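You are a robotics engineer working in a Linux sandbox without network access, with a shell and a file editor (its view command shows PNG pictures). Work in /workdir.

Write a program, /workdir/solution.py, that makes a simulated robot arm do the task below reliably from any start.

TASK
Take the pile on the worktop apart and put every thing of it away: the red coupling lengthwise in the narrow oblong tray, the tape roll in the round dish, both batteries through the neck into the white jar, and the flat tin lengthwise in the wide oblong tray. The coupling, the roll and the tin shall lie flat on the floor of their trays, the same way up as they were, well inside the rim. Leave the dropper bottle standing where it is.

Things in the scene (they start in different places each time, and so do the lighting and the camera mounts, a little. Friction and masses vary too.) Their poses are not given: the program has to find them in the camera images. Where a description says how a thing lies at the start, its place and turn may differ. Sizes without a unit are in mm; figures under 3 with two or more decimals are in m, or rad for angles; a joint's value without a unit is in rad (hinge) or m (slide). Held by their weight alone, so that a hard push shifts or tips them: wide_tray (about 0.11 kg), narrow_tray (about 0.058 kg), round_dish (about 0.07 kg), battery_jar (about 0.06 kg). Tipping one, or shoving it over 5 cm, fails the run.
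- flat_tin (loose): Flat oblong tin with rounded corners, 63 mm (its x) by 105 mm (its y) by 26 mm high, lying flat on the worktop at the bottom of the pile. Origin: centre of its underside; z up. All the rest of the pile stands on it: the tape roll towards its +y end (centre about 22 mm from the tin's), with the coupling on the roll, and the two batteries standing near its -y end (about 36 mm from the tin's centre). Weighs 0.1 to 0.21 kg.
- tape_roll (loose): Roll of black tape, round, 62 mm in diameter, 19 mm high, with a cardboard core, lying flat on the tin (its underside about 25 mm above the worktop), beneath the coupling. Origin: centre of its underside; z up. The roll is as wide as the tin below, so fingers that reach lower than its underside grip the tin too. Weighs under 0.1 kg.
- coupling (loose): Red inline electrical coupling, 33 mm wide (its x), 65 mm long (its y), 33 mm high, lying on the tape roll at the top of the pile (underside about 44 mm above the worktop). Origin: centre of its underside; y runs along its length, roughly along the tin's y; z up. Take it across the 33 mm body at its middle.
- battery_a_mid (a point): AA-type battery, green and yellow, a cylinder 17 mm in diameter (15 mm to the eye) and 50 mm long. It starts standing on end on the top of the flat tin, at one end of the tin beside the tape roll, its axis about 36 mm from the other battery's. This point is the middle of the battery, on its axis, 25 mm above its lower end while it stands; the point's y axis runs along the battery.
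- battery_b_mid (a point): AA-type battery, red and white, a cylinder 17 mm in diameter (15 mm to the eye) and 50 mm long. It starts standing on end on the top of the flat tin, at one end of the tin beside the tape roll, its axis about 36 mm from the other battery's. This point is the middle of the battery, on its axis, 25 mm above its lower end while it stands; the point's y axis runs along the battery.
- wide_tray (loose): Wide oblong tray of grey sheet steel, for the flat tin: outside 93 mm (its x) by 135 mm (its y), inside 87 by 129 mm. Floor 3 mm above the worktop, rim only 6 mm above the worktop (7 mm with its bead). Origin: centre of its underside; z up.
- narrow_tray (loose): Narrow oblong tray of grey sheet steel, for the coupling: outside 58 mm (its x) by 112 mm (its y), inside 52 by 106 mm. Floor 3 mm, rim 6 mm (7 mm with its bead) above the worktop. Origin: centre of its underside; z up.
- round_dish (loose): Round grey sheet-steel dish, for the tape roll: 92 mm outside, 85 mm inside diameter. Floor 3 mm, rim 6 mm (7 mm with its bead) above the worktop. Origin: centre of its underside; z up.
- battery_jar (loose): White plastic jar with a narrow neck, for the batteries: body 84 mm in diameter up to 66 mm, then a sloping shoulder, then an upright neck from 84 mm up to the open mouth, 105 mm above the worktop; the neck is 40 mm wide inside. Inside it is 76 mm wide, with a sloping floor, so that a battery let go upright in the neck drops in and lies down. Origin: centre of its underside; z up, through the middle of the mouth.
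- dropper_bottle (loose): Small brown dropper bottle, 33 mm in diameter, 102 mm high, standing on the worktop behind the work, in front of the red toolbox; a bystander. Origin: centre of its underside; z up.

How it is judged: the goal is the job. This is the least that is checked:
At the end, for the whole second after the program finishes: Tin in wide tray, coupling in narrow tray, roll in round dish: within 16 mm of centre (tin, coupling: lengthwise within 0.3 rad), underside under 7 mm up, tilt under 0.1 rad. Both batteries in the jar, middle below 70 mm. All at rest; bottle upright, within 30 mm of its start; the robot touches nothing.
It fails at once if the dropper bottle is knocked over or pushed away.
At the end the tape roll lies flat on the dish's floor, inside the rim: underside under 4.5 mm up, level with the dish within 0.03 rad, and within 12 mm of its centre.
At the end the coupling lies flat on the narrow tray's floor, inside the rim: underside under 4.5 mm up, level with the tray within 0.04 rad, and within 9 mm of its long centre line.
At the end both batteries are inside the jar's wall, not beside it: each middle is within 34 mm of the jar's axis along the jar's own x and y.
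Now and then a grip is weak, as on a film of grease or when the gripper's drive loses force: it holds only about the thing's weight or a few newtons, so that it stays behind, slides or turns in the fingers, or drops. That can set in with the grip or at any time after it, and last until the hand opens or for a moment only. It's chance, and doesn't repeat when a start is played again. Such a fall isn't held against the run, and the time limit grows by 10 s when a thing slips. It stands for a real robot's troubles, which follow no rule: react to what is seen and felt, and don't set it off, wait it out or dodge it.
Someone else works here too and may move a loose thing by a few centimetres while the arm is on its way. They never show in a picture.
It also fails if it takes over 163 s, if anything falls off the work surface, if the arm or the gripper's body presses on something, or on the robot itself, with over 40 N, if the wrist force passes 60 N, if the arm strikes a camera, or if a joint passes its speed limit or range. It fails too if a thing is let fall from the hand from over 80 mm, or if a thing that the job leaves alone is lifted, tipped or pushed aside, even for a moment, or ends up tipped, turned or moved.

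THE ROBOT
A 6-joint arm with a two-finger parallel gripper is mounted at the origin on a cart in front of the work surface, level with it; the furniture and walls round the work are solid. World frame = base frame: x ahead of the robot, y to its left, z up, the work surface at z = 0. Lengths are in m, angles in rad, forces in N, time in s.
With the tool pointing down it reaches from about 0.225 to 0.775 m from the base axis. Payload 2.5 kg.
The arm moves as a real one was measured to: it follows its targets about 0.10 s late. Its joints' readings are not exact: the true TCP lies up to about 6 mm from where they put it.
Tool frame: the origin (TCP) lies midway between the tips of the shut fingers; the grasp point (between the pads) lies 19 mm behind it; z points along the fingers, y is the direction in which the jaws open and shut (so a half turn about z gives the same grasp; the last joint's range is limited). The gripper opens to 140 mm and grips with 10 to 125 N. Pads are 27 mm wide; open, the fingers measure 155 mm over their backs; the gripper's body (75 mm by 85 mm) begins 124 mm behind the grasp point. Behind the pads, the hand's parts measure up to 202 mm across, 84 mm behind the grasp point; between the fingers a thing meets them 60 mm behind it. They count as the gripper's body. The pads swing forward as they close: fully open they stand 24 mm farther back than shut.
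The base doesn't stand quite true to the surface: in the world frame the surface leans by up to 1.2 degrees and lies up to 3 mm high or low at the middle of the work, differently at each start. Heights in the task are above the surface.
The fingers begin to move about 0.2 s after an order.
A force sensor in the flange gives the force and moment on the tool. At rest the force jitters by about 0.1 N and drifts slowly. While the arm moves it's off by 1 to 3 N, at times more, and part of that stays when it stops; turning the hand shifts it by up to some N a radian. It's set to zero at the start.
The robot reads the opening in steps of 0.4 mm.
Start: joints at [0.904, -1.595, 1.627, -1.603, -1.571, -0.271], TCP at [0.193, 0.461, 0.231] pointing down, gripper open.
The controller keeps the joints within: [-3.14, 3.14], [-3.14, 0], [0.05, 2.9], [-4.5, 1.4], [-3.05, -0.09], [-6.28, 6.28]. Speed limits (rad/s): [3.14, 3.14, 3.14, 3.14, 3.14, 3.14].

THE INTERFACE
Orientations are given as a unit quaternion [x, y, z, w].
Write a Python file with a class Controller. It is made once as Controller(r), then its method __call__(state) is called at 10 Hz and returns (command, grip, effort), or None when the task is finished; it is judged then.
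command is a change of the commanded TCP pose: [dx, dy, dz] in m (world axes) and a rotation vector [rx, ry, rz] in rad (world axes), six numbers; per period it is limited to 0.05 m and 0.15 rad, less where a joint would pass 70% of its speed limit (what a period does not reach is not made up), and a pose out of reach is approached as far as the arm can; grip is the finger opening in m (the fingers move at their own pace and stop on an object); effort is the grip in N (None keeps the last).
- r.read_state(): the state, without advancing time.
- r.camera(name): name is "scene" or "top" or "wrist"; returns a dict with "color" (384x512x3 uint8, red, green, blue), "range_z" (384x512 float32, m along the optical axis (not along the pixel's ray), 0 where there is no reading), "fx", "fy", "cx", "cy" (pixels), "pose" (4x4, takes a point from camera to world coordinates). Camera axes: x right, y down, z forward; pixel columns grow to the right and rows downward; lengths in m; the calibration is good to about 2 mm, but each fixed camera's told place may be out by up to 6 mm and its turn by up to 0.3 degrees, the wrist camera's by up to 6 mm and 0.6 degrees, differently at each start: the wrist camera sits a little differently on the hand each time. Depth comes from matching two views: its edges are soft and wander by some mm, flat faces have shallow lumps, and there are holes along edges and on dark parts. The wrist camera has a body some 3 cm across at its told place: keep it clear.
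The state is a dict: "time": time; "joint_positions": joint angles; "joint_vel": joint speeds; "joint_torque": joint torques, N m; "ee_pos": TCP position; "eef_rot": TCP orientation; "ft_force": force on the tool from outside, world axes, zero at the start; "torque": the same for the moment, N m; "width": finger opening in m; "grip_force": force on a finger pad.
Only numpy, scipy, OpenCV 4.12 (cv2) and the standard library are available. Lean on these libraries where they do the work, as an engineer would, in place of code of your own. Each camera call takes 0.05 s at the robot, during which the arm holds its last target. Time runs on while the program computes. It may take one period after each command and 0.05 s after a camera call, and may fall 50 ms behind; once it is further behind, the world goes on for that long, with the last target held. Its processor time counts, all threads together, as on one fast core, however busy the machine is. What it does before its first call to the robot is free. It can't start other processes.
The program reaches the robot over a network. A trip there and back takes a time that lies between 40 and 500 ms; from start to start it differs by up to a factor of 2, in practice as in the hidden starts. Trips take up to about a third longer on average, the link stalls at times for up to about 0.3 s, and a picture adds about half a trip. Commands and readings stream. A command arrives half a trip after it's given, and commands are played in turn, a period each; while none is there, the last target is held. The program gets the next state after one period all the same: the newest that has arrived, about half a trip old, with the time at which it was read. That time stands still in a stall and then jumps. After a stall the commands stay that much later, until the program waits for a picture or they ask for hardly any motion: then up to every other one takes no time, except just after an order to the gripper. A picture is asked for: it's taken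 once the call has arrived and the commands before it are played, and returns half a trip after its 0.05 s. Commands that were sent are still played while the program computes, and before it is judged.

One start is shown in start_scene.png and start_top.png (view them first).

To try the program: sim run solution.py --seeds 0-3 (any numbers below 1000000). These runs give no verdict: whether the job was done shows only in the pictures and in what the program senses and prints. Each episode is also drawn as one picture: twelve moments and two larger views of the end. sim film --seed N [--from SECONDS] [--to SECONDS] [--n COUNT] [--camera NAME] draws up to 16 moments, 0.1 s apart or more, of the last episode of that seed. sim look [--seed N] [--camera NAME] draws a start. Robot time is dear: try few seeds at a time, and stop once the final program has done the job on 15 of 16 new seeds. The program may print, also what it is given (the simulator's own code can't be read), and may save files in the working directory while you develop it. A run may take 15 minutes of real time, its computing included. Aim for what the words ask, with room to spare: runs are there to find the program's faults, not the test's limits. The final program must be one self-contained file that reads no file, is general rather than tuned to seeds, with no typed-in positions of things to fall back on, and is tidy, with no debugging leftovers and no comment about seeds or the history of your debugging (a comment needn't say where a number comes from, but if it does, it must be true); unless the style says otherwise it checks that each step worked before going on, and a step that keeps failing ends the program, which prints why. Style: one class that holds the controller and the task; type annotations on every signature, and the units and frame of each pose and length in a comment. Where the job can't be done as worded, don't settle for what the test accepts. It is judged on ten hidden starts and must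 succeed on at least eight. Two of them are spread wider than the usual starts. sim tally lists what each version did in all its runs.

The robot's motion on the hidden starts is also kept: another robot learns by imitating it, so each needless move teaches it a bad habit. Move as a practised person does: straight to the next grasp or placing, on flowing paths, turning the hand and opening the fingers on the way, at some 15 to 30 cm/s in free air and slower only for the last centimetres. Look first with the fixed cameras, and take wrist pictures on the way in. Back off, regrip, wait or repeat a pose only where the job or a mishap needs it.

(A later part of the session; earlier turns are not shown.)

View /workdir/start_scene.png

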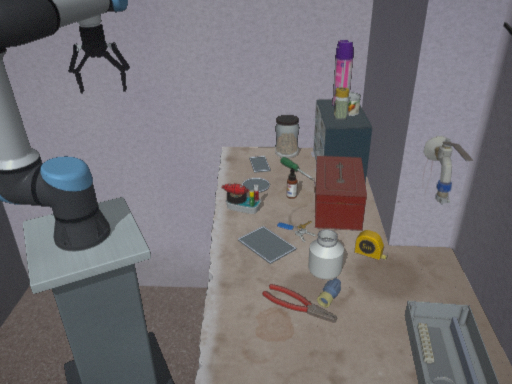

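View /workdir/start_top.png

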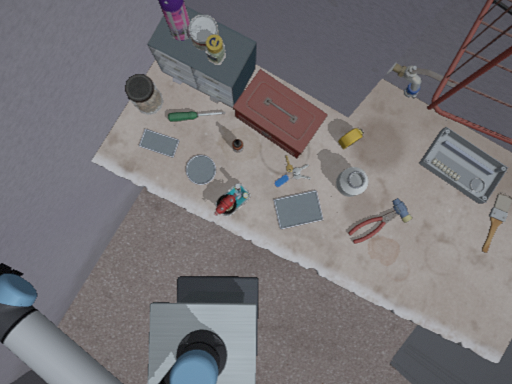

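```bash
cd /workdir; cat > solution.py <<'E'
"""Take the pile apart and put the coupling, the tape roll, both batteries and the tin away.

Units: m, rad, s and N throughout.
Work frame: the robot's base frame, tilted and raised so that the worktop is z = 0.
Tool frame: origin at the TCP, z along the fingers, y the direction in which the jaws move.
Hand pose: [x, y, z, yaw, pitch] of the TCP in the work frame. Yaw is the heading of the tool's
    x axis (the camera's side), pitch lifts that axis; at pitch 0 the fingers point straight down.
Thing: .centre (m) and unit vectors .axis (along its length) and .up, in the work frame.
Container: .centre (m, of its underside) and .yaw (rad, of its length), in the work frame.
Hold: [x, z, slope] of a thing in the tool frame: its centre (m), and the angle (rad) by which
    its length is lifted from the tool's x axis.
"""
from __future__ import annotations

from itertools import product
from types import SimpleNamespace as Record
from typing import Any, Callable, Generator, Optional

import cv2
import numpy as np
from scipy.interpolate import BSpline
from scipy.optimize import least_squares
from scipy.spatial.transform import Rotation

Array = np.ndarray
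Steps = Generator[None, None, Any]  # yields once per control period

# Sizes in m as the cameras see them, effort in N. outline: a quarter of the lengthwise section,
# as (along, across) from the centre, in m. room: allowed offset (along, across) in its tray, in m.
THINGS = {
    "coupling": Record(home="narrow tray", length=0.088, width=0.033, height=0.033, effort=30.0,
                       room=(0.010, 0.006),
                       outline=[(0, 0.0163), (0.010, 0.0163), (0.013, 0.014), (0.027, 0.012),
                                (0.033, 0.0075), (0.044, 0.0045), (0.044, 0)]),
    "roll": Record(home="dish", length=0.062, width=0.062, height=0.019, effort=30.0,
                   room=(0.007, 0.007),
                   outline=[(0.016, 0), (0.016, 0.0095), (0.031, 0.0095), (0.031, 0)]),
    "battery": Record(home="jar", length=0.050, width=0.017, height=0.016, effort=20.0,
                      outline=[(0, 0.0075), (0.025, 0.0075), (0.025, 0)]),
    "tin": Record(home="wide tray", length=0.105, width=0.063, height=0.0225, effort=35.0,
                  room=(0.008, 0.008),
                  outline=[(0, 0.0112), (0.0525, 0.0112), (0.0525, 0)]),
}
# Outside sizes and the rim's height above the worktop, in m.
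CONTAINERS = {
    "narrow tray": Record(length=0.112, width=0.058, round=False, rim=0.007),
    "wide tray": Record(length=0.135, width=0.093, round=False, rim=0.007),
    "dish": Record(length=0.092, width=0.092, round=True, rim=0.007),
    "jar": Record(length=0.084, width=0.084, round=True, rim=0.105),
}
ORDER = ("coupling", "roll", "battery", "battery", "tin")
ATTEMPTS = 5              # tries per thing before the program gives up
TRAY_FLOOR = 0.003        # m above the worktop
NECK_RADIUS = 0.022       # m, middle of the jar's lip

PERIOD = 0.1              # s
SPEED = 0.28              # m/s in free air
ACCELERATION = 0.7        # m/s^2
TURN_RADIUS = 0.21        # m of travel that take as long as one rad of turning
PAD_HALF = 0.0135         # m, half a pad's width (tool x)
TIP_HEIGHT = 0.007        # m, fingertips above the underside of a flat thing
BATTERY_GRIP = 0.015      # m of a standing battery between the pads
MAX_PITCH = 0.9           # rad
TOUCH_FORCE = 8.0         # N, ends a descent
BUMP_FORCE = 18.0         # N, ends a move through free air

MAP_CELL = 0.004          # m, height map of the surroundings
MAP_ORIGIN = np.array([0.0, -0.85])   # m, work frame
MAP_SHAPE = (250, 400)
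MAP_LEVELS = np.append(np.arange(0.012, 0.134, 0.004), 0.17)   # m; above the last: a wall
UP = np.array([0.0, 0.0, 1.0, 0.0, 0.0])   # one m upward, as a change of hand pose


class Controller:
    """Looks, picks, carries, places and checks, one thing after the other."""

    def __init__(self, r: Any) -> None:
        cv2.setNumThreads(1)
        self.robot = r
        self.state: dict[str, Any] = {}
        self.to_work = np.eye(4)      # world frame -> work frame
        self.ground = 0.0             # m, work-frame z of the worktop as the wrist camera sees it
        self.told_mount = np.eye(4)   # wrist camera frame -> tool frame, as the robot tells it
        self.mount = np.eye(4)        # the same, corrected by the sight of the fingertips
        self.pose = np.zeros(5)       # commanded hand pose, z counted from self.ground
        self.sent = np.eye(4)         # commanded tool frame -> world frame
        self.opening = 0.14           # m, commanded
        self.effort = 30.0            # N
        self.held_width = 0.0         # m, opening with a thing in the hand; 0 with none
        self.last_held = np.zeros(3)  # m, work frame: the TCP when the thing was last felt
        self.heights = np.zeros(MAP_SHAPE, np.float32)     # m above the worktop
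        self.furniture = np.zeros(MAP_SHAPE, np.float32)   # the tall, fixed part of that map
        self.things: dict[str, Record] = {}                # where each was last seen
        self.containers: dict[str, Record] = {}
        self.pile = np.zeros(3)       # m, work frame: top of the pile at the start
        self.rng = np.random.default_rng(0)
        self.steps = self._job()

    def __call__(self, state: dict[str, Any]) -> Optional[tuple[Array, float, float]]:
        self.state = state
        try:
            next(self.steps)
        except StopIteration:
            return None
        except RuntimeError as reason:
            print(f"Stopped: {reason}")
            return None
        goal = np.linalg.inv(self.to_work) @ self._frame(self.pose + self.ground * UP)
        turn = Rotation.from_matrix(goal[:3, :3] @ self.sent[:3, :3].T).as_rotvec()
        command = np.concatenate([goal[:3, 3] - self.sent[:3, 3], turn])
        self.sent = goal
        return command, self.opening, self.effort

    # ------------------------------------------------------------------ the task

    def _job(self) -> Steps:
        self._survey()
        for name, following in zip(ORDER, ORDER[1:] + (None,)):
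            yield from self._put_away(name, following)
        yield from self._follow(self._curve([self.pose, self.pose + 0.07 * UP]))
        print("Everything is put away.")

    def _survey(self) -> None:
        """Find the worktop, the obstacles, the containers and the top of the pile."""
        self.sent = self._measured()
        self.pose = self._pose_of(self.sent, 0.0)
        self._calibrate_wrist()
        for _ in range(3):
            shot = self.robot.camera("top")
            self.to_work = np.eye(4)
            slope_x, slope_y, offset = self._view(shot, False).plane
            self.to_work[:3, :3] = Rotation.from_rotvec([-slope_y, slope_x, 0]).as_matrix()
            self.to_work[2, 3] = -offset
            view = self._view(shot, False)
            middle = np.array([0.5, 0.0, 0.0])   # m, work frame: middle of the arm's reach
            found = {name: self._find_container(view, name, middle, 0.7) for name in CONTAINERS}
            found["coupling"] = self._find_coupling(view, middle, 0.7)
            missing = [name for name, seen in found.items() if seen is None]
            if not missing:
                break
        else:
            raise RuntimeError(f"the top camera does not show the {', '.join(missing)}")
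        self.things["coupling"] = found.pop("coupling")
        self.containers = found
        self.pile = self.things["coupling"].centre
        self._update_map(view)
        self.furniture = np.where(self.heights > 0.115, self.heights, 0)
        self.pose = self._pose_of(self.to_work @ self.sent, self.pose[3])

    def _put_away(self, name: str, following: Optional[str]) -> Steps:
        trouble = ""
        for _ in range(ATTEMPTS):
            if name not in self.things:
                yield from self._search(name)
            trouble = yield from self._pick(name, following)
            if not trouble:
                trouble = yield from self._place(name)
            if not trouble:
                return
            print(f"{self.state['time']:.1f} s, {name}: {trouble}")
        raise RuntimeError(f"the {name} is not put away after {ATTEMPTS} tries ({trouble})")

    def _search(self, name: str) -> Steps:
        """Look for a thing that is not where it was: first close by, then along the worktop."""
        self.opening = 0.10
        yield from self._wait(lambda: self.state["width"] > 0.08, 1.0)
        others = [self.pile] + [container.centre for container in self.containers.values()]
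        others.sort(key=lambda spot: np.linalg.norm(spot[:2] - self.last_held[:2]))
        for spot in [None, self.last_held] + others:
            if spot is not None:
                goals = np.array([[*spot[:2], 0.19, yaw, 0.0] for yaw in self._headings(None)])
                best = np.argmin(self._pose_costs(goals, self.opening, self._distance_field()))
                yield from self._travel(goals[best], self.opening, lift=0.04, arrival=0.0)
            thing = self._find(self._look(), name, self.last_held, 1.0)
            if thing is not None:
                self.things[name] = thing
                return
        raise RuntimeError(f"the {name} is nowhere to be seen")

    def _pick(self, name: str, following: Optional[str]) -> Steps:
        """Take a thing. Returns what went wrong, or an empty string."""
        spec, thing = THINGS[name], self.things.pop(name)
        self.last_held = thing.centre
        grasp, opening = self._plan_grasp(name, thing)
        lift = 0.04 if self.state["width"] < 0.13 else 0.0
        trouble = yield from self._travel(self._above(grasp, name, thing), opening, lift)
        for _ in range(4):
            if trouble:
                return trouble
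            view = self._look()
            thing = self._find(view, name, thing.centre, 0.09)
            if thing is None:
                return "not seen where it was expected"
            grasp, self.opening = self._plan_grasp(name, thing)
            hover = self._above(grasp, name, thing)
            if self._is_over(hover):
                break
            trouble = yield from self._follow(self._curve([self.pose, hover]))
        else:
            return "it does not keep still"
        self.last_held = thing.centre
        if (yield from self._descend(grasp)):
            yield from self._follow(self._curve([self.pose, hover]), force_limit=np.inf)
            self.things[name] = thing
            return "the fingers met something on the way down"

        self.opening, self.effort = 0.0, spec.effort
        yield
        self._erase(self.heights, name, thing)
        if following:
            self._note_following(view, following, thing)
        yield from self._wait(lambda: self.state["grip_force"] > 0.6 * spec.effort
                              or self.state["width"] < spec.width - 0.008, 1.2)
        width, force = self.state["width"], self.state["grip_force"]
        if abs(width - spec.width) > 0.006 or force < 0.6 * spec.effort:
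            self.opening = opening
            yield from self._wait(lambda: self.state["width"] > opening - 0.004, 1.0)
            self.things[name] = thing
            return f"poor grip ({1000 * width:.0f} mm, {force:.0f} N)"
        self.held_width = width
        self.hold = self._hold_of(name, thing, self._frame(self.pose))
        return ""

    def _note_following(self, view: Record, name: str, taken: Record) -> None:
        """Remember where the next thing lies, from the picture taken for the one in the hand."""
        thing = self._find(view, name, self.pile, 0.15, but=taken)
        if thing is not None:
            self.things[name] = thing

    def _place(self, name: str) -> Steps:
        """Carry the held thing home, let go and check. Returns what went wrong, if anything."""
        spec = THINGS[name]
        release = self.held_width + 0.014   # m, opening
        goal = self._plan_release(name, release)
        gap = 0.025 - goal[2] + self._height_over_rim(name, goal) if name == "battery" else 0.045
        trouble = yield from self._travel(goal + gap * UP, self.held_width, 0.05, load=name)
        for _ in range(5):
            if trouble:
                break
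            view = self._look(name)
            self._refit_hold(view, name)
            home = self._find_container(view, spec.home, self.containers[spec.home].centre, 0.06)
            if home is None:
                trouble = yield from self._step_back_and_find(name)
                continue
            self.containers[spec.home] = home
            goal = self._plan_release(name, release)
            hover = np.array([*goal[:2], max(self.pose[2], goal[2] + 0.03), *goal[3:]])
            if not self._is_over(hover):
                trouble = yield from self._follow(self._curve([self.pose, hover]))
                continue
            trouble = yield from self._descend(goal)
            if trouble != "contact":
                break
            if name != "battery" and self.pose[2] < goal[2] + 0.006:
                trouble = ""
                break
            trouble = yield from self._follow(self._curve([self.pose, hover]), force_limit=np.inf)
        else:
            raise RuntimeError(f"the {name} cannot be brought into the {spec.home}")
        if trouble == "contact":
            raise RuntimeError(f"the hand met something while it carried the {name}")
        if trouble and not (name == "battery" and self._is_in_neck()):
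            self.held_width = 0.0
            return trouble

        self.opening = release
        yield from self._wait(lambda: self.state["width"] > release - 0.004, 1.5)
        self.held_width = 0.0
        return (yield from self._check_placed(name))

    def _step_back_and_find(self, name: str) -> Steps:
        """The load hides its container: look past it from further back, then come back over."""
        home = THINGS[name].home
        back = -0.05 * np.array([np.cos(self.pose[3]), np.sin(self.pose[3]), -0.6, 0, 0])
        trouble = yield from self._travel(self.pose + back, self.held_width, 0.0, 0.0, name)
        if not trouble:
            seen = self._find_container(self._look(name), home, self.containers[home].centre, 0.1)
            self.containers[home] = seen or self.containers[home]
        return trouble

    def _is_in_neck(self) -> bool:
        """Whether the battery's lower end was already in the jar's neck when it was last felt."""
        offset = self.last_held - self.containers["jar"].centre
        return bool(np.hypot(*offset[:2]) < 0.012 and offset[2] < CONTAINERS["jar"].rim + 0.03)

    def _check_placed(self, name: str) -> Steps:
        """See how the thing came to lie. Returns what is wrong, or an empty string."""
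        spec = THINGS[name]
        home = self.containers[spec.home]
        if name == "battery":
            yield
            view = self._look()
            self.last_held = home.centre
            return self._stray_battery(view, home)
        view = self._look()
        thing = self._find(view, name, home.centre, 0.08)
        if thing is None:
            yield from self._follow(self._curve([self.pose, self.pose + 0.05 * UP]))
            view = self._look()
            thing = self._find(view, name, home.centre, 0.08)
        if thing is None:
            return f"not seen in the {spec.home}"
        home = self._find_container(view, spec.home, home.centre, 0.015) or home
        self.containers[spec.home] = home
        to_tray = Rotation.from_euler("z", -home.yaw)
        offset = np.abs(to_tray.apply(thing.centre - home.centre)[:2])
        askew = 0.0 if name == "roll" else abs(to_tray.apply(thing.axis)[1])
        tilt = np.arccos(min(1.0, thing.up[2]))
        raised = thing.centre[2] - spec.height / 2 - TRAY_FLOOR
        if np.all(offset < spec.room) and askew < 0.1 and tilt < 0.06 and raised < 0.004:
            return ""
        self.things[name] = thing
        return (f"lies badly ({1000 * offset.max():.0f} mm off, {askew:.2f} rad askew, "
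                f"{tilt:.2f} rad tilt, {1000 * raised:.0f} mm up)")

    def _stray_battery(self, view: Record, jar: Record) -> str:
        """Say so if something has stayed in the jar's mouth."""
        offset = view.points - jar.centre.astype(np.float32)
        stuck = view.valid & (np.hypot(offset[..., 0], offset[..., 1]) < 0.014) \
            & (offset[..., 2] > CONTAINERS["jar"].rim - 0.01)
        return "did not drop into the jar" if stuck.sum() > 100 else ""

    # ------------------------------------------------------------------ choosing hand poses

    def _headings(self, yaw: Optional[float], step: float = np.pi) -> Array:
        """Hand yaws (rad) near the present one: yaw plus any steps, or all round for None."""
        if yaw is None:
            return self.pose[3] + np.arange(-12, 12) * np.pi / 12
        nearest = yaw + step * np.round((self.pose[3] - yaw) / step)
        return nearest + step * np.array([0, -1, 1])

    def _plan_grasp(self, name: str, thing: Record) -> tuple[Array, float]:
        """The hand pose and opening (m) for a grasp that is clear of the neighbours."""
        spec = THINGS[name]
        standing = name == "battery" and abs(thing.axis[2]) > 0.9
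        any_way = standing or (name == "roll" and thing.up[2] > 0.99)
        poses = []
        for yaw in self._headings(None if any_way else np.arctan2(thing.axis[1], thing.axis[0])):
            ahead = np.array([np.cos(yaw), np.sin(yaw), 0.0])
            along = thing.axis * np.sign(thing.axis @ ahead)
            slope = 0.0 if any_way or abs(along[2]) < 0.12 else np.arcsin(along[2])
            if standing:
                pitch, tips = 0.0, thing.centre + (spec.length / 2 - BATTERY_GRIP) * UP[:3]
            elif name == "battery":
                # Leaning over one end, so that a quarter turn of the hand stands it upright.
                pitch = min(MAX_PITCH, MAX_PITCH + slope)
                corner = thing.centre - 0.015 * along - 0.006 * UP[:3]
                tips = corner + PAD_HALF * self._frame([0, 0, 0, yaw, pitch])[:3, 0]
            else:
                pitch = np.clip(slope, -0.6, 0.6)
                fingers = self._frame([0, 0, 0, yaw, pitch])[:3, 2]
                tips = thing.centre + (spec.height / 2 - TIP_HEIGHT) * fingers
            lowest = 0.0025 if name == "battery" else 0.009   # m, a pad's corner above the worktop
            tips[2] = max(tips[2], lowest + PAD_HALF * abs(np.sin(pitch)))
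            fingers = self._frame([0, 0, 0, yaw, pitch])[:3, 2]
            poses.append([*(tips + self._pad_setback(spec.width) * fingers), yaw, pitch])
        poses = np.array(poses)
        heights = self.heights.copy()
        self._erase(heights, name, thing)
        field = self._distance_field(heights)
        openings = spec.width + np.array([0.024, 0.014])
        costs = np.array([self._pose_costs(poses, opening, field) for opening in openings])
        costs[1] += 0.5
        which, best = np.unravel_index(np.argmin(costs), costs.shape)
        return poses[best], float(openings[which])

    def _above(self, grasp: Array, name: str, thing: Record) -> Array:
        """The hand pose from which to look before a grasp: just clear of what stands around."""
        i, j = self._cells(grasp[:2])
        around = self.heights[max(i - 16, 0):i + 16, max(j - 16, 0):j + 16].max(initial=0)
        top = max(thing.centre[2] + THINGS[name].height / 2, min(around, 0.078), grasp[2] + 0.015)
        return np.array([*grasp[:2], top + 0.022, *grasp[3:]])

    def _plan_release(self, name: str, opening: float) -> Array:
        """The hand pose that sets the held thing in the middle of its container."""
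        spec = THINGS[name]
        home, shape = self.containers[spec.home], CONTAINERS[spec.home]
        wanted = -np.pi / 2 if name == "battery" else 0.0   # rad, slope of the thing's length
        pitch = np.clip(wanted - self.hold[2], -MAX_PITCH, MAX_PITCH)
        slope = pitch + self.hold[2]
        drop = (spec.length * abs(np.sin(slope)) + spec.height * abs(np.cos(slope))) / 2
        centre = home.centre + (TRAY_FLOOR + 0.0007 + drop) * UP[:3]
        # The pads stay above the rim; for a battery that is what sets the height.
        lowest = shape.rim + 0.002 + PAD_HALF * abs(np.sin(pitch)) \
            - self._pad_setback(self.held_width) * np.cos(pitch)
        poses = []
        for yaw in self._headings(None if shape.round else home.yaw):
            tcp = centre - self._frame([0, 0, 0, yaw, pitch])[:3, [0, 2]] @ self.hold[:2]
            poses.append([*tcp[:2], max(tcp[2], lowest), yaw, pitch])
        poses = np.array(poses)
        return poses[np.argmin(self._pose_costs(poses, opening, self._distance_field()))]

    def _height_over_rim(self, name: str, goal: Array) -> float:
        """TCP height (m) at which the held battery's lower end is level with the jar's mouth."""
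        centre = self._frame([0, 0, 0, *goal[3:]])[2, [0, 2]] @ self.hold[:2]
        return CONTAINERS["jar"].rim + THINGS[name].length / 2 - centre

    def _hold_of(self, name: str, thing: Record, tool: Array) -> Array:
        """The hold of a thing in a hand whose tool frame (4x4, to the work frame) is given."""
        centre = tool[:3, :3].T @ (thing.centre - tool[:3, 3])
        axis = tool[:3, :3].T @ thing.axis
        if name == "roll" or abs(thing.axis[2]) < 0.12:
            slope = -np.arcsin(tool[2, 0])
        else:
            axis *= np.sign(axis[2] if name == "battery" else axis[0])
            slope = np.arctan2(-axis[2], axis[0])
        return np.array([centre[0], centre[2], 0.0 if name == "roll" else slope])

    def _is_over(self, hover: Array) -> bool:
        """Whether the hand is near enough to a hover pose to blend the rest into its descent."""
        error = np.abs(hover - self.pose)
        return bool(np.hypot(*error[:2]) < 0.014 and error[3:].max() < 0.3)

    def _pose_costs(self, poses: Array, opening: float, field: Array) -> Array:
        """Cost (about s) of each hand pose (n x 5): turning, winding up, crowding, reaching."""
        turn = np.abs(poses[:, 3] - self.pose[3])
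        winding = np.abs(poses[:, 3] - np.arctan2(poses[:, 1], poses[:, 0]))
        centres, radii, margins = self._spheres(poses, opening)
        shortfall = np.maximum(0, 1 - (self._distances(field, centres) - radii) / margins)
        stretch = np.linalg.norm(centres[:, -1] - [0, 0, 0.1625], axis=1)   # m, shoulder to wrist
        return (0.6 * turn + 0.1 * winding + 5 * np.maximum(0, winding - 4.5)
                + 3 * (shortfall ** 3).sum(1) + 500 * np.maximum(0, stretch - 0.78))

    # ------------------------------------------------------------------ clearance

    @staticmethod
    def _pad_setback(opening: float) -> float:
        """How far (m) the fingertips stand behind the TCP at an opening (m)."""
        return 0.1 * (0.9988 - np.sqrt(1 - (opening / 0.2 - 0.049) ** 2))

    def _spheres(self, poses: Array, opening: float,
                 load: Optional[str] = None) -> tuple[Array, Array, Array]:
        """Spheres that fill load, hand and wrist: centres (n x k x 3, work frame), radii and
        wanted margins (k), all in m. The last sphere is the forearm's end."""
        half, tip = opening / 2, -self._pad_setback(opening)
        balls = []   # x, y, z in the tool frame, radius, margin
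        if load:
            spec = THINGS[load]
            radius = spec.height / 2
            along = np.linspace(-1, 1, 5) * (spec.length / 2 - radius)
            across = np.linspace(-1, 1, 3) * (spec.width / 2 - radius)
            balls += [(self.hold[0] + a * np.cos(self.hold[2]), y,
                       self.hold[1] - a * np.sin(self.hold[2]), radius, 0.01)
                      for a, y in product(along, across)]
        for side in (-1, 1):
            balls += [(x, side * (half + 0.004), tip - z, 0.0045, 0.01)
                      for x, z in product((-0.009, 0.009), (0.0045, 0.03))]
            balls += [(0, side * (half + 0.004), tip - 0.0045, 0.0045, 0.01),
                      (0, side * (half + 0.014), tip - 0.078, 0.018, 0.02),
                      (0, side * (half / 2 + 0.031), -0.120, 0.019, 0.02),
                      (0, side * 0.046, -0.155, 0.02, 0.02)]
        balls += [(0, 0, -0.185, 0.048, 0.025), (0, 0, -0.24, 0.048, 0.025),
                  (*self.mount[:3, 3], 0.022, 0.025), (0, 0, -0.343, 0.06, 0.025)]
        balls = np.array(balls)
        turns = self._rotations(poses)
        centres = poses[:, None, :3] + balls[:, :3] @ turns.transpose(0, 2, 1)
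        # The arm's two wrist offsets: 0.0997 m across the tool's axis, 0.1333 m along the elbow's.
        wrist = centres[:, -1]
        azimuth = np.arctan2(wrist[:, 1], wrist[:, 0]) \
            - np.arcsin(0.1333 / np.maximum(np.hypot(wrist[:, 0], wrist[:, 1]), 0.14))
        elbow_axis = np.stack([-np.sin(azimuth), np.cos(azimuth), 0 * azimuth], 1)
        inward = np.cross(elbow_axis, turns[:, :, 2])
        second = wrist + 0.0997 * inward / np.linalg.norm(inward, axis=1, keepdims=True)
        links = np.stack([second, second - 0.1333 * elbow_axis], 1)
        return (np.concatenate([centres, links], 1), np.append(balls[:, 3], [0.06, 0.06]),
                np.append(balls[:, 4], [0.025, 0.025]))

    @staticmethod
    def _cells(points: Array) -> tuple[Array, Array]:
        """Height-map indices of work-frame points (m), held within the map."""
        cells = ((points[..., :2] - MAP_ORIGIN) / MAP_CELL).astype(int)
        return (np.clip(cells[..., 0], 0, MAP_SHAPE[0] - 1),
                np.clip(cells[..., 1], 0, MAP_SHAPE[1] - 1))

    def _update_map(self, view: Record) -> None:
        """Overwrite the height map with what a picture shows."""
        step = 2 if view.near else 1
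        points = view.points[::step, ::step][(view.valid & ~view.load)[::step, ::step]]
        points = points[(points[:, 2] > -0.01) & (points[:, 2] < 0.4)
                        & (np.hypot(points[:, 0], points[:, 1]) > 0.25)]
        seen = np.full(self.heights.size, -1.0, np.float32)
        np.maximum.at(seen, np.ravel_multi_index(self._cells(points), MAP_SHAPE), points[:, 2])
        seen = seen.reshape(MAP_SHAPE)
        self.heights = np.maximum(np.where(seen > -1, seen, self.heights), self.furniture)

    def _erase(self, heights: Array, name: str, thing: Record) -> None:
        """Take a thing out of a height map (m)."""
        spec = THINGS[name]
        rise = spec.length * abs(thing.axis[2]) + spec.height * np.hypot(*thing.axis[:2])
        reach = thing.axis[:2] * (spec.length - spec.width) / 2
        ends = [tuple(int(n) for n in self._cells(thing.centre[:2] + side * reach)[::-1])
                for side in (-1, 1)]
        margin = 0.024 if name == "tin" else 0.012   # m; the tin's corners need more
        mask = cv2.line(np.zeros(MAP_SHAPE, np.uint8), *ends, 1,
                        round((spec.width + margin) / MAP_CELL))
        mask = (mask > 0) & (heights < thing.centre[2] + rise / 2 + 0.008)
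        heights[mask] = np.minimum(heights[mask], thing.centre[2] - rise / 2)

    def _distance_field(self, heights: Optional[Array] = None) -> Array:
        """For each map level and cell, the level distance (m) to anything higher."""
        heights = self.heights if heights is None else heights
        return np.stack([cv2.distanceTransform((heights <= level).view(np.uint8), cv2.DIST_L2, 3)
                         for level in MAP_LEVELS.astype(np.float32)]) * np.float32(MAP_CELL)

    def _distances(self, field: Array, points: Array) -> Array:
        """Distance (m) from work-frame points (n x k x 3) to the nearest obstacle."""
        i, j = self._cells(points)
        tops = np.concatenate([MAP_LEVELS[:-2] + 0.002, [MAP_LEVELS[-1], np.inf]])
        above = np.maximum(0, points[..., 2] - tops[:, None, None])
        return np.sqrt((np.minimum(field[:, i, j], 1) ** 2 + above ** 2).min(0))

    # ------------------------------------------------------------------ motion

    @staticmethod
    def _rotations(poses: Array) -> Array:
        """Tool-to-work rotation matrices (n x 3 x 3) of hand poses (n x 5)."""
        angles = np.stack([poses[:, 3], -poses[:, 4], np.full(len(poses), np.pi)], 1)
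        return Rotation.from_euler("ZYX", angles).as_matrix()

    def _frame(self, pose: Any) -> Array:
        """A hand pose as a 4x4 matrix, tool frame -> work frame."""
        frame = np.eye(4)
        frame[:3, :3] = self._rotations(np.array([pose], float))[0]
        frame[:3, 3] = pose[:3]
        return frame

    @staticmethod
    def _pose_of(frame: Array, near_yaw: float) -> Array:
        """The hand pose of a tool frame (4x4), with the yaw (rad) nearest to the one given."""
        yaw = np.arctan2(frame[1, 0], frame[0, 0])
        yaw += 2 * np.pi * np.round((near_yaw - yaw) / (2 * np.pi))
        return np.array([*frame[:3, 3], yaw, np.arcsin(frame[2, 0])])

    def _measured(self) -> Array:
        """The tool frame -> world frame matrix (4x4) that the robot reads."""
        frame = np.eye(4)
        frame[:3, :3] = Rotation.from_quat(self.state["eef_rot"]).as_matrix()
        frame[:3, 3] = self.state["ee_pos"]
        return frame

    def _measured_pose(self) -> Array:
        """The hand pose that the robot reads, z counted like that of the commanded one."""
        return self._pose_of(self.to_work @ self._measured(), self.pose[3]) - self.ground * UP

    @staticmethod
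    def _curve(controls: list[Array], count: int = 120) -> Array:
        """Hand poses (count x 5) along the B-spline that the given hand poses steer."""
        degree = min(3, len(controls) - 1)
        knots = np.pad(np.linspace(0, 1, len(controls) - degree + 1), degree, "edge")
        return BSpline(knots, np.array(controls), degree)(np.linspace(0, 1, count))

    def _travel(self, goal: Array, opening: float, lift: float, arrival: float = 0.05,
                load: Optional[str] = None) -> Steps:
        """Move to a hand pose on the shortest arc that is clear, rising by at least lift (m)
        first and arriving at the given speed (m/s). An empty hand takes the opening (m) on the
        way. Returns what went wrong, or an empty string."""
        start, field = self.pose.copy(), self._distance_field()
        span = np.linalg.norm(goal[:2] - start[:2])
        sideways = np.array([start[1] - goal[1], goal[0] - start[0], 0, 0, 0]) / max(span, 0.2)
        plans = []
        for rise, fall, bow in product((0, 0.03, 0.06, 0.1, 0.15), (0, 0.03, 0.06, 0.1, 0.15),
                                       (0, -0.05, 0.05)):
            first = start + (lift + rise) * UP
            last = goal + (fall + min(0.02, span / 5)) * UP
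            plans.append([start, (start + first) / 2, first,
                          0.7 * first + 0.3 * last + bow * sideways,
                          0.25 * first + 0.75 * last + bow * sideways, last, goal])
        lengths = np.linalg.norm(np.diff(np.array(plans)[..., :3], axis=1), axis=2).sum(1)
        best, best_cost = plans[0], np.inf
        for index in np.argsort(lengths):
            if lengths[index] >= best_cost:
                break
            poses = self._curve(plans[index], 30)
            # Close to either end the hand may be as near to things as the grasp or release needs.
            leeway = np.minimum(np.linalg.norm(poses[:, :2] - start[:2], axis=1),
                                np.linalg.norm(poses[:, :2] - goal[:2], axis=1) + 0.03)
            centres, radii, _ = self._spheres(poses, opening, load)
            margin = np.minimum(0.022, leeway / 2 - 0.004)[:, None]
            shortfall = np.maximum(0, margin + radii - self._distances(field, centres))
            cost = lengths[index] + 30 * shortfall[leeway > 0.004].max(initial=0)
            if cost < best_cost:
                best, best_cost = plans[index], cost
        return (yield from self._follow(self._curve(best), arrival=arrival,
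                                        opening=None if load else opening))

    def _descend(self, goal: Array) -> Steps:
        """Go down to a hand pose, straight and slow at the end. Returns what stopped it early."""
        over = np.array([*goal[:2], self.pose[2], *goal[3:]])
        curve = self._curve([self.pose, 0.87 * over + 0.13 * goal, 0.55 * over + 0.45 * goal, goal])
        limit = np.minimum(0.13, 0.02 + 4 * (curve[:, 2] - goal[2]))   # m/s
        return (yield from self._follow(curve, limit, 0.05, force_limit=TOUCH_FORCE))

    def _follow(self, curve: Array, limit: Any = SPEED, departure: float = 0.0,
                arrival: float = 0.0, opening: Optional[float] = None,
                force_limit: float = BUMP_FORCE) -> Steps:
        """Run along hand poses (n x 5) within speed limits (m/s), watching force (N) and grip.
        Returns what stopped it early, or an empty string."""
        steps = np.diff(curve, axis=0) * [1, 1, 1, TURN_RADIUS, TURN_RADIUS]
        lengths = np.maximum(np.linalg.norm(steps, axis=1), 1e-9)
        path = np.concatenate([[0], np.cumsum(lengths)])
        bend = np.linalg.norm(np.diff(steps / lengths[:, None], axis=0), axis=1) / lengths[1:]
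        speed = np.minimum(limit, np.sqrt(1.5 * ACCELERATION / np.pad(bend + 1e-6, 1, "edge")))
        speed[0], speed[-1] = departure, arrival
        reachable = speed ** 2 + 2 * ACCELERATION * np.abs(path[:, None] - path)
        speed = np.sqrt(reachable.min(1))
        times = np.concatenate([[0], np.cumsum(2 * lengths / (speed[1:] + speed[:-1]))])
        rest = self.state["ft_force"].copy()   # N, follows the sensor's slow drift
        for time in np.linspace(0, times[-1], int(np.ceil(times[-1] / PERIOD)) + 1)[1:]:
            before = self.pose
            self.pose = np.array([np.interp(time, times, column) for column in curve.T])
            if opening is not None and np.interp(time, times, path) > min(0.03, path[-1] / 2):
                self.opening = opening
            yield
            force = self.state["ft_force"] - rest
            rest += 0.1 * force
            if np.linalg.norm(force) > force_limit:
                self.pose = self._measured_pose()
                return "contact"
            if self.held_width and self.state["width"] < self.held_width - 0.005:
                stride = self.pose - before
                for share in (0.65, 0.3):
                    self.pose = self.pose + share * stride * [1, 1, stride[2] > 0, 1, 1]
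                    yield
                return "slipped out of the fingers"
            if self.held_width:
                self.last_held = self._measured_pose()[:3]
        return ""

    def _wait(self, done: Callable[[], bool], patience: float) -> Steps:
        """Keep still until a condition holds, for at most the given time (s)."""
        deadline = self.state["time"] + patience
        while not done() and self.state["time"] < deadline:
            yield

    # ------------------------------------------------------------------ pictures

    def _calibrate_wrist(self) -> None:
        """Correct the wrist camera's mount by where it shows the open fingers' tips."""
        shot = self.robot.camera("wrist")
        self.told_mount = np.linalg.inv(self._measured()) @ shot["pose"]
        self.mount = self.told_mount.copy()
        grey, depth = shot["color"].mean(2), shot["range_z"]
        close = cv2.dilate(((depth > 0) & (depth < 0.215)).view(np.uint8), np.ones((7, 7)))
        rows, columns = np.nonzero((close > 0) & (grey < 45))
        corners = []   # px, the corner of each pad's tip that is nearest to the camera
        for side in (-1, 1):
            mine = side * (columns - shot["cx"]) > 0
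            if not mine.any():
                return
            corner = np.argmin(2 * rows[mine] + side * columns[mine])
            v, u = rows[mine][corner], columns[mine][corner]
            across = grey[v + 4:v + 14, u - 5:u + 6].mean(0)[::-side]
            down = grey[v - 5:v + 6, u + 4 * side - 1:u + 4 * side + 2].mean(1)[::-1]
            dark = [np.clip((p[-1] - p) / max(p[-1] - p[0], 1), 0, 1).sum() for p in (across, down)]
            corners.append([u + side * (5.5 - dark[0]), v + 5.5 - dark[1]])
        rays = np.column_stack([(np.array(corners) - [shot["cx"], shot["cy"]])
                                / [shot["fx"], shot["fy"]], np.ones(2)])
        opening = self.state["width"]
        seen = rays.mean(0) * opening / np.linalg.norm(rays[1] - rays[0])   # m, camera frame
        true = np.array([PAD_HALF, 0, -self._pad_setback(opening)])        # m, tool frame
        error = true - self.mount[:3, :3] @ seen - self.mount[:3, 3]
        if np.abs(error).max() < 0.012:
            self.mount[:3, 3] += error

    def _look(self, load: Optional[str] = None) -> Record:
        """Take a wrist picture, and take the worktop's height and the obstacles from it."""
        shot = self.robot.camera("wrist")
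        self.state = self.robot.read_state()
        view = self._view(shot, True)
        if load:
            offset = view.in_tool - np.float32([self.hold[0], 0, self.hold[1]])
            view.load = view.valid & (np.abs(offset[..., 1]) < self.held_width / 2 + 0.005) \
                & (np.hypot(offset[..., 0], offset[..., 2]) < THINGS[load].length / 2 + 0.025)
        ground = float(view.plane @ [*view.tool[:2, 3], 1])
        self.pose = self.pose + (self.ground - ground) * UP
        self.ground = ground
        self._update_map(view)
        return view

    def _view(self, shot: dict[str, Any], near: bool) -> Record:
        """A picture as work-frame points (m, z above the worktop as this picture shows it) and
        as colours (logarithms of ratios to the worktop's). near: it is the wrist camera's."""
        eye, tool = self.to_work @ shot["pose"], self.to_work @ self._measured()
        if near:
            tool = eye @ np.linalg.inv(self.told_mount)
            eye = tool @ self.mount
        depth = shot["range_z"]
        rows, columns = np.indices(depth.shape, np.float32, sparse=True)
        local = cv2.merge([(columns - float(shot["cx"])) / float(shot["fx"]) * depth,
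                           (rows - float(shot["cy"])) / float(shot["fy"]) * depth, depth])
        points = cv2.transform(local, eye[:3])
        in_tool = cv2.transform(points, np.linalg.inv(tool)[:3])
        x, y, z = cv2.split(in_tool)
        x, y = np.abs(x), np.abs(y) - self.state["width"] / 2
        hand = ((z < -0.06) & (z > -0.5) & (x < 0.11) & (y < 0.075)) | (
            (z < 0.004 - self._pad_setback(self.state["width"])) & (z > -0.1)
            & (x < 0.022) & (y > -0.002) & (y < 0.014))
        spread = cv2.dilate(depth, None) - cv2.erode(np.where(depth > 0, depth, 9), None)
        valid = (depth > 0) & (spread < 0.025 * depth) & ~hand

        sample = points[::4, ::4].reshape(-1, 3)
        radius = np.hypot(sample[:, 0], sample[:, 1])
        usable = valid[::4, ::4].ravel() & (np.abs(sample[:, 2] - self.ground) < 0.02) \
            & (radius > 0.3) & (radius < 0.85)
        if usable.sum() < 200:
            raise RuntimeError("the camera does not show the worktop")
        sample = sample[usable].astype(float)
        terms = np.column_stack([sample[:, :2], np.ones(len(sample))])
        flat = np.ones(len(sample), bool)
        for _ in range(5):
            plane = np.linalg.lstsq(terms[flat], sample[flat, 2], rcond=None)[0]
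            error = np.abs(sample[:, 2] - terms @ plane)
            flat = error < 2.5 * np.median(error) + 1e-4
        level = np.eye(4)
        level[2] = [-plane[0], -plane[1], 1, -plane[2]]
        points = cv2.transform(points, level[:3])

        colour = cv2.LUT(shot["color"], np.log(np.arange(256, dtype=np.float32) + 8))
        worktop = np.median(colour[::4, ::4].reshape(-1, 3)[usable][flat], axis=0)
        red, green, blue = (channel - usual for channel, usual in zip(cv2.split(colour), worktop))
        lens = np.array([[shot["fx"], 0, shot["cx"]], [0, shot["fy"], shot["cy"]], [0, 0, 1]])
        return Record(near=near, points=points, height=np.ascontiguousarray(points[..., 2]),
                      in_tool=in_tool, valid=valid, load=np.zeros_like(valid), plane=plane,
                      tool=tool, light=green, green=green - red, blue=blue - red,
                      pixel=float((level @ eye)[2, 3] / shot["fx"]),   # m per px on the worktop
                      projection=lens @ np.linalg.inv(level @ eye)[:3])

    # ------------------------------------------------------------------ finding containers

    def _find_container(self, view: Record, name: str, near: Array,
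                        radius: float) -> Optional[Record]:
        """The container within a radius (m) of a work-frame point, if the picture shows it."""
        shape, height = CONTAINERS[name], view.height
        if name == "jar":
            white = (np.abs(view.blue - 0.17) < 0.17) & (np.abs(view.green - 0.1) < 0.15)
            body = view.valid & white & (height > 0.04) & (height < 0.112) & (view.light > -1.3)
            evidence = body.astype(np.float32) - (view.valid & (height < 0.03))
            level = 0.07
        else:
            evidence = np.clip((view.blue - 0.16) / 0.08, -1, 1)
            if view.near:
                raised = (cv2.medianBlur(height, 5) - 0.0017) / 0.001
                evidence = (evidence + np.clip(raised, -1, 1)) / 2
            hidden = (~view.valid | (height > 0.011)).view(np.uint8)
            hidden = cv2.dilate(cv2.morphologyEx(hidden, cv2.MORPH_OPEN, np.ones((2, 2))), None)
            evidence = np.where(hidden > 0, 0, np.where(height < -0.012, -1, evidence))
            level = 0.005
        evidence = evidence.astype(np.float32)
        if shape.round:
            yaws = [0.0]
        elif name in self.containers:
            yaws = self.containers[name].yaw + np.linspace(-0.5, 0.5, 9)
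        else:
            yaws = np.linspace(0, np.pi, 16, endpoint=False)
        cell = 0.003 if view.near else 0.005
        _, centre, yaw = self._match(view, evidence, shape, level, near, radius, cell, yaws)
        yaws = [0.0] if shape.round else yaw + np.linspace(-0.12, 0.12, 9)
        score, centre, yaw = self._match(view, evidence, shape, level, centre, 0.008, 0.0012, yaws)
        if score < (0.1 if view.near else 0.35):
            return None
        if name == "jar" and view.near:
            centre = self._fit_mouth(view, centre)
        return None if centre is None else Record(centre=np.array([*centre, 0.0]), yaw=yaw)

    @staticmethod
    def _match(view: Record, evidence: Array, shape: Record, level: float, near: Array,
               radius: float, cell: float, yaws: Any) -> tuple[float, Array, float]:
        """Match an outline to an evidence image (+1 inside, -1 outside, 0 hidden), which is laid
        on the plane z = level in cells of the given size (m). Returns the score (1 at best), and
        the centre (m) and yaw (rad) in the work frame."""
        band = 0.01   # m, on either side of the outline
        reach = int((np.hypot(shape.length, shape.width) / 2 + band) / cell)
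        search = int(radius / cell)
        corner = near[:2] - (reach + search) * cell
        grid = np.array([[cell, 0, corner[0]], [0, cell, corner[1]], [0, 0, level], [0, 0, 1]])
        laid = cv2.warpPerspective(evidence, view.projection @ grid, (2 * (reach + search) + 1,) * 2,
                                   flags=cv2.INTER_LINEAR | cv2.WARP_INVERSE_MAP)
        y, x = (np.indices((2 * reach + 1,) * 2, np.float32) - reach) * cell
        best = (-np.inf, near[:2], 0.0)
        for yaw in yaws:
            cos, sin = float(np.cos(yaw)), float(np.sin(yaw))
            outside = np.hypot(x, y) - shape.length / 2 if shape.round else np.maximum(
                np.abs(cos * x + sin * y) - shape.length / 2,
                np.abs(cos * y - sin * x) - shape.width / 2)
            template = np.clip(-outside / 0.002, -1, 1) * np.where(
                outside > -band, outside < band, 0.15).astype(np.float32)
            scores = cv2.matchTemplate(laid, template / np.abs(template).sum(), cv2.TM_CCORR)
            _, score, _, place = cv2.minMaxLoc(scores)
            if score > best[0]:
                best = (score, near[:2] + (np.array(place) - search) * cell, float(yaw))
        return best

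    @staticmethod
    def _fit_mouth(view: Record, centre: Array) -> Optional[Array]:
        """The centre (x, y in m, work frame) of the jar's lip, starting from a rough one."""
        lip = view.points[view.valid & (np.abs(view.height - CONTAINERS["jar"].rim) < 0.004)][:, :2]
        lip = lip[np.linalg.norm(lip - centre, axis=1) < NECK_RADIUS + 0.016].astype(float)
        if len(lip) < 40:
            return None
        return least_squares(lambda c: np.linalg.norm(lip - c, axis=1) - NECK_RADIUS, centre,
                             loss="soft_l1", f_scale=0.002).x

    # ------------------------------------------------------------------ finding things

    def _find(self, view: Record, name: str, near: Array, radius: float,
              but: Optional[Record] = None) -> Optional[Record]:
        """The thing of that name nearest to a work-frame point, within a radius (m) of it.
        but: a battery that does not count."""
        if name == "coupling":
            return self._find_coupling(view, near, radius)
        if name == "battery":
            return self._find_battery(view, near, radius, but)
        return self._find_flat(view, name, near, radius)

    @staticmethod
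    def _blobs(view: Record, mask: Array, near: Array, radius: float, join: float,
               area: float) -> list[Array]:
        """Pixel indices of the mask's patches around a work-frame point, nearest first. Gaps up
        to join (m) are bridged; patches under the given area (m^2) are left out."""
        size = max(1, round(join / view.pixel))
        _, labels = cv2.connectedComponents(cv2.dilate(mask.view(np.uint8), np.ones((size, size))))
        pixels = np.flatnonzero(mask)
        labels = labels.ravel()[pixels]
        large = np.flatnonzero(np.bincount(labels) * view.pixel ** 2 > area)
        blobs = [pixels[labels == label] for label in large]
        points = view.points.reshape(-1, 3)
        away = [np.linalg.norm(points[blob, :2].mean(0) - near[:2]) for blob in blobs]
        return [blobs[index] for index in np.argsort(away) if away[index] < radius]

    @staticmethod
    def _extent(points: Array) -> tuple[Array, Array, Array]:
        """Middle (m), principal directions (rows) and sizes along them (m) of a set of points."""
        mean = points.mean(0)
        directions = np.linalg.eigh(np.cov(points.T))[1].T[::-1]
        low, high = np.percentile((points - mean) @ directions.T, [0.5, 99.5], axis=0)
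        return mean + (low + high) / 2 @ directions, directions, high - low

    @staticmethod
    def _gaps(points: Array, outline: Any) -> Array:
        """Distances (m) from 2D points (n x 2, m) to a line through the given corners."""
        corners = np.array(outline)
        edges = np.diff(corners, axis=0)
        offsets = points[:, None] - corners[:-1]
        shares = np.clip((offsets * edges).sum(2) / (edges ** 2).sum(1), 0, 1)
        return np.sqrt(((offsets - shares[..., None] * edges) ** 2).sum(2).min(1))

    def _fit_rod(self, name: str, points: Array, centre: Array, axis: Array) -> Optional[Record]:
        """Fit the coupling or a lying battery to work-frame points (m), from a rough pose."""
        points = points[::1 + len(points) // 250]

        def axis_of(guess: Array) -> Array:
            return self._rotations(guess[None])[0, :, 0]

        def gaps(guess: Array) -> Array:
            offsets, direction = points - guess[:3], axis_of(guess)
            along = offsets @ direction
            across = np.linalg.norm(offsets - along[:, None] * direction, axis=1)
            return self._gaps(np.column_stack([np.abs(along), across]), THINGS[name].outline)

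        start = np.array([*centre, np.arctan2(axis[1], axis[0]), np.arcsin(axis[2])])
        fit = least_squares(gaps, start, loss="soft_l1", f_scale=0.001, max_nfev=15,
                            x_scale=[0.001, 0.001, 0.001, 0.03, 0.03])
        if np.median(fit.fun) > 0.0015:
            return None
        frame = self._frame(fit.x)
        return Record(centre=fit.x[:3], axis=frame[:3, 0], up=-frame[:3, 2])

    def _find_coupling(self, view: Record, near: Array, radius: float) -> Optional[Record]:
        red = view.valid & (view.green < -0.65) & (view.blue < -0.6) \
            & (view.height > 0.015) & (view.height < 0.11)
        for blob in self._blobs(view, red, near, radius, 0.003, 0.0007):
            points = view.points.reshape(-1, 3)[blob].astype(float)
            centre, directions, sizes = self._extent(points)
            if not (0.05 < sizes[0] < 0.11 and 0.018 < sizes[1] < 0.045):
                continue
            centre[2] = np.median(points[:, 2]) - 0.011
            if not view.near:
                axis = directions[0] * [1, 1, 0] / np.hypot(*directions[0, :2])
                return Record(centre=centre, axis=axis, up=UP[:3])
            thing = self._fit_rod("coupling", points, centre, directions[0])
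            if thing is not None:
                return thing
        return None

    def _find_battery(self, view: Record, near: Array, radius: float,
                      but: Optional[Record]) -> Optional[Record]:
        """A battery, standing or lying: something thin that rises above its surroundings."""
        spec = THINGS["battery"]
        window = np.ones((2 * round(0.016 / view.pixel) + 1,) * 2)
        floor = cv2.erode(np.where(view.valid & (view.height > -0.01), view.height, 1), window)
        rise = view.height - cv2.dilate(np.where(floor < 1, floor, 0), window)
        thin = view.valid & (view.height < 0.09)
        found = []
        for blob in self._blobs(view, thin & (rise > 0.028), near, radius, 0, 0.0001):
            points = view.points.reshape(-1, 3)[blob].astype(float)
            top = np.percentile(points[:, 2], 80)
            end = points[np.abs(points[:, 2] - top) < 0.0025]
            if len(end) * view.pixel ** 2 > 0.00008 and top > spec.length - 0.004:
                centre, _, sizes = self._extent(end[:, :2])
                if sizes[0] < 0.02 and sizes[1] > 0.008:
                    middle = np.array([*centre, np.median(end[:, 2]) - spec.length / 2])
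                    found.append(Record(centre=middle, axis=UP[:3], up=UP[:3]))
        for blob in self._blobs(view, thin & (rise > 0.0095), near, radius, 0, 0.0003):
            points = view.points.reshape(-1, 3)[blob].astype(float)
            centre, directions, sizes = self._extent(points)
            if (0.04 < sizes[0] < 0.058 and sizes[1] < 0.02 and abs(directions[0, 2]) < 0.75
                    and np.median(view.light.ravel()[blob]) > -1.7
                    and np.percentile(rise.ravel()[blob], 75) > 0.013):
                found.append(self._fit_rod("battery", points, centre - 0.005 * UP[:3],
                                           directions[0]))
        jar = self.containers["jar"].centre
        found = [thing for thing in found if thing is not None
                 and np.linalg.norm(thing.centre[:2] - jar[:2]) > 0.04
                 and (but is None or np.linalg.norm(thing.centre - but.centre) > 0.01)]
        return min(found, key=lambda thing: np.linalg.norm(thing.centre[:2] - near[:2]),
                   default=None)

    def _find_flat(self, view: Record, name: str, near: Array, radius: float) -> Optional[Record]:
        """The roll (black) or the tin (turquoise lid), from the outline of its upper face."""
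        spec, cloud = THINGS[name], view.points.reshape(-1, 3)
        if name == "roll":
            colour = (view.light < -1.35) & (np.abs(view.green) < 0.45) & (np.abs(view.blue) < 0.6)
        else:
            colour = (view.green > 0.8) & (np.abs(view.blue - view.green - 0.1) < 0.25)
        raised = view.valid & (view.height > 0.008) & (view.height < 0.09)
        for blob in self._blobs(view, raised & colour, near, radius, 0.04, 0.0003):
            origin, normal = self._dominant_plane(cloud[blob].astype(float))
            if normal[2] < 0.5:
                continue
            offsets = view.points - origin.astype(np.float32)
            face = raised & (np.abs(offsets @ normal.astype(np.float32)) < 0.003) \
                & (np.hypot(offsets[..., 0], offsets[..., 1]) < spec.length)
            if name == "roll":
                face &= colour
            face = cv2.morphologyEx(face.view(np.uint8), cv2.MORPH_OPEN, np.ones((3, 3)))
            count, labels = cv2.connectedComponents(face)
            touched = np.bincount(labels.ravel()[blob], minlength=count) > 20
            touched[0] = False
            if not touched.any():
                continue
            first = np.cross([0, 1, 0], normal)
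            basis = np.array([first, np.cross(normal, first)]) / np.linalg.norm(first)
            flat = ((view.points[touched[labels]] - origin) @ basis.T * 1000).astype(np.float32)
            if name == "roll":
                middle, reach = cv2.minEnclosingCircle(cv2.convexHull(flat))
                sizes, axis = np.array([2 * reach] * 2), np.cross(np.cross(normal, UP[:3]), normal)
                axis = axis if normal[2] < 0.99 else basis[0]
            else:
                middle, sizes, angle = cv2.minAreaRect(flat)
                angle = np.radians(angle + 90 * (sizes[0] < sizes[1]))
                sizes, axis = np.sort(sizes)[::-1], [np.cos(angle), np.sin(angle)] @ basis
            if np.abs(sizes / 1000 - [spec.length, spec.width]).max() < 0.008:
                centre = origin + np.array(middle) / 1000 @ basis - normal * spec.height / 2
                return Record(centre=centre, axis=axis / np.linalg.norm(axis), up=normal)
        return None

    def _dominant_plane(self, points: Array) -> tuple[Array, Array]:
        """A point (m) and the upward normal of the plane that most of the points (m) lie in."""
        points = points[::1 + len(points) // 800]
        triples = points[self.rng.integers(len(points), size=(40, 3))]
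        normals = np.cross(triples[:, 1] - triples[:, 0], triples[:, 2] - triples[:, 0])
        normals /= np.linalg.norm(normals, axis=1, keepdims=True) + 1e-12
        close = np.abs(normals @ points.T - (normals * triples[:, 0]).sum(1)[:, None]) < 0.002
        points = points[close[np.argmax(close.sum(1) * normals.any(1))]]
        normal = self._extent(points)[1][2]
        return points.mean(0), normal * np.sign(normal[2])

    def _refit_hold(self, view: Record, name: str) -> None:
        """Check in the picture how the thing sits in the fingers; it may have slid or turned."""
        spec = THINGS[name]
        cut = view.load & (np.abs(view.in_tool[..., 1]) < 0.003) \
            & (view.height > CONTAINERS[spec.home].rim + 0.004)
        points = view.in_tool[cut][:, [0, 2]].astype(float)
        if len(points) < 40:
            return
        points = points[::1 + len(points) // 200]
        weights = np.array([0.05, 0.05, 0.002])   # a weak pull towards the expected hold

        def gaps(hold: Array) -> Array:
            cos, sin = np.cos(hold[2]), np.sin(hold[2])
            along, across = np.array([[cos, -sin], [-sin, -cos]]) @ (points - hold[:2]).T
            section = np.column_stack([np.abs(along), across])   # only the upper side shows
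            return np.concatenate([self._gaps(section, outline), weights * (hold - self.hold)])

        outline = spec.outline + [(spec.length / 2, -spec.height / 2)]
        fits = []
        for turn in (0, -0.4, 0.4, -0.8, 0.8, -1.3, 1.3):
            fits.append(least_squares(gaps, self.hold + [0, 0, turn], loss="soft_l1",
                                      f_scale=0.001, x_scale=[0.001, 0.001, 0.03], max_nfev=15))
            if np.percentile(fits[-1].fun, 80) < 0.0015:
                break
        fit = min(fits, key=lambda result: result.cost)
        change = np.abs(fit.x - self.hold) > [0.004, 0.003, 0.12 if name == "battery" else 0.05]
        if change.any() and np.median(fit.fun) < 0.002:
            print(f"{self.state['time']:.1f} s, {name}: moved in the fingers, allowing for it")
            self.hold = fit.x
E
cat > hooks.py <<'E'


import pickle as _pk, time as _tm, os as _os
_Base = Controller
class Controller(_Base):
    def __init__(s, r):
        s.rec = []; s.log = []; s.cpu=[]
        class R:
            def camera(_, n):
                c = r.camera(n); s.rec.append(dict(cam=n, shot=c, state=r.read_state(), calls=[], hold=getattr(s,'hold',None), held=s.held_width, ground=s.ground)); return c
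            def read_state(_): return r.read_state()
        super().__init__(R())
        np.set_printoptions(precision=4, suppress=True, linewidth=200)
    def P(s,*a): print('  [%.1f]'%s.state['time'],*a)
    def __call__(s, st):
        t=_tm.process_time()
        try: out = super().__call__(st)
        except Exception:
            import traceback; print(traceback.format_exc()); out=None
        s.cpu.append(_tm.process_time()-t)
        s.log.append((st, s.pose.copy(), s.opening, s.ground))
        if out is None:
            try:
                s.robot.camera('top')
            except Exception: pass
            key='%06d'%int(abs(s.rec[1]['shot']['pose'][0,3])*1e6)
            print('key',key,'cpu top',np.sort(s.cpu)[::-1][:8].round(2),'mount',(s.mount-s.told_mount)[:3,3]*1000)
            _pk.dump(dict(rec=s.rec,log=s.log,to_work=s.to_work,mount=s.mount,told=s.told_mount,containers=s.containers),open('data/r%s.pkl'%key,'wb'))
        return out
    def _find(s, view, name, near, radius, but=None):
        t=super()._find(view,name,near,radius,but); s.rec[-1]['calls'].append((name,near,radius))
        if VERB or t is None: s.P('#%d'%(len(s.rec)-1),name,None if t is None else (t.centre*1000,'d',(t.centre-near)*1000,'axis',t.axis,'tilt %.3f'%np.arccos(min(1,t.up[2]))))
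        return t
    def _find_container(s, view, name, near, radius):
        t=super()._find_container(view,name,near,radius); s.rec[-1]['calls'].append((name,near,radius))
        if VERB or t is None: s.P('#%d'%(len(s.rec)-1),name,None if t is None else (t.centre[:2]*1000,'d',(t.centre-near)[:2]*1000,'yaw %.3f'%t.yaw,'score %.2f'%s.sc))
        return t
    def _match(s,*a):
        o=_Base._match(*a); s.sc=o[0]; return o
    def _refit_hold(s,view,name):
        h=s.hold.copy(); super()._refit_hold(view,name)
        if VERB or np.any(h!=s.hold): s.P('#%d hold'%(len(s.rec)-1),h,s.hold)
    def _descend(s,goal):
        if VERB: s.P('descend',s.pose,goal,'open',round(s.opening,3),'ground %.4f'%s.ground)
        return (yield from super()._descend(goal))
E
cat > mk.sh <<'E'
(cat solution.py; echo "VERB=${1:-1}"; cat hooks.py; [ -n "$2" ] && cat $2) > dev.py
E
cat > off1.py <<'E'
import glob,pickle,time,numpy as np,solution as S
np.set_printoptions(precision=3,suppress=True,linewidth=200)
for f in sorted(glob.glob('data/g*')):
    d=pickle.load(open(f,'rb'))
    class R:
        def camera(s,n): return d[n]
        def read_state(s): return d['st']
    c=S.Controller(R()); c.state=d['st']; sc=[]
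    def m(*a):
        o=S.Controller._match(*a); sc.append(o[0]); return o
    c._match=m
    t=time.time(); c._survey(); t=time.time()-t
    g,o=c._plan_grasp('coupling',c.things['coupling'])
    print(f[5:8],'%.2fs'%t,((c.mount-c.told_mount)[:3,3]*1000).round(1),np.array(sc[1::2]),[v.centre[:2] for v in c.containers.values()],g,o)
E
python3 off1.py
```

```text
g0_ 0.06s [1.9 4.5 1. ] [0.843 0.847 0.827 0.679] [array([ 0.469, -0.055]), array([0.604, 0.139]), array([ 0.63, -0.07]), array([ 0.364, -0.242])] [ 0.412 -0.332  0.048 -0.167  0.   ] 0.057
Traceback (most recent call last):
  File "/workdir/off1.py", line 12, in <module>
    t=time.time(); c._survey(); t=time.time()-t
                   ~~~~~~~~~^^
  File "/workdir/solution.py", line 142, in _survey
    raise RuntimeError(f"the top camera does not show the {', '.join(missing)}")
RuntimeError: the top camera does not show the coupling
```

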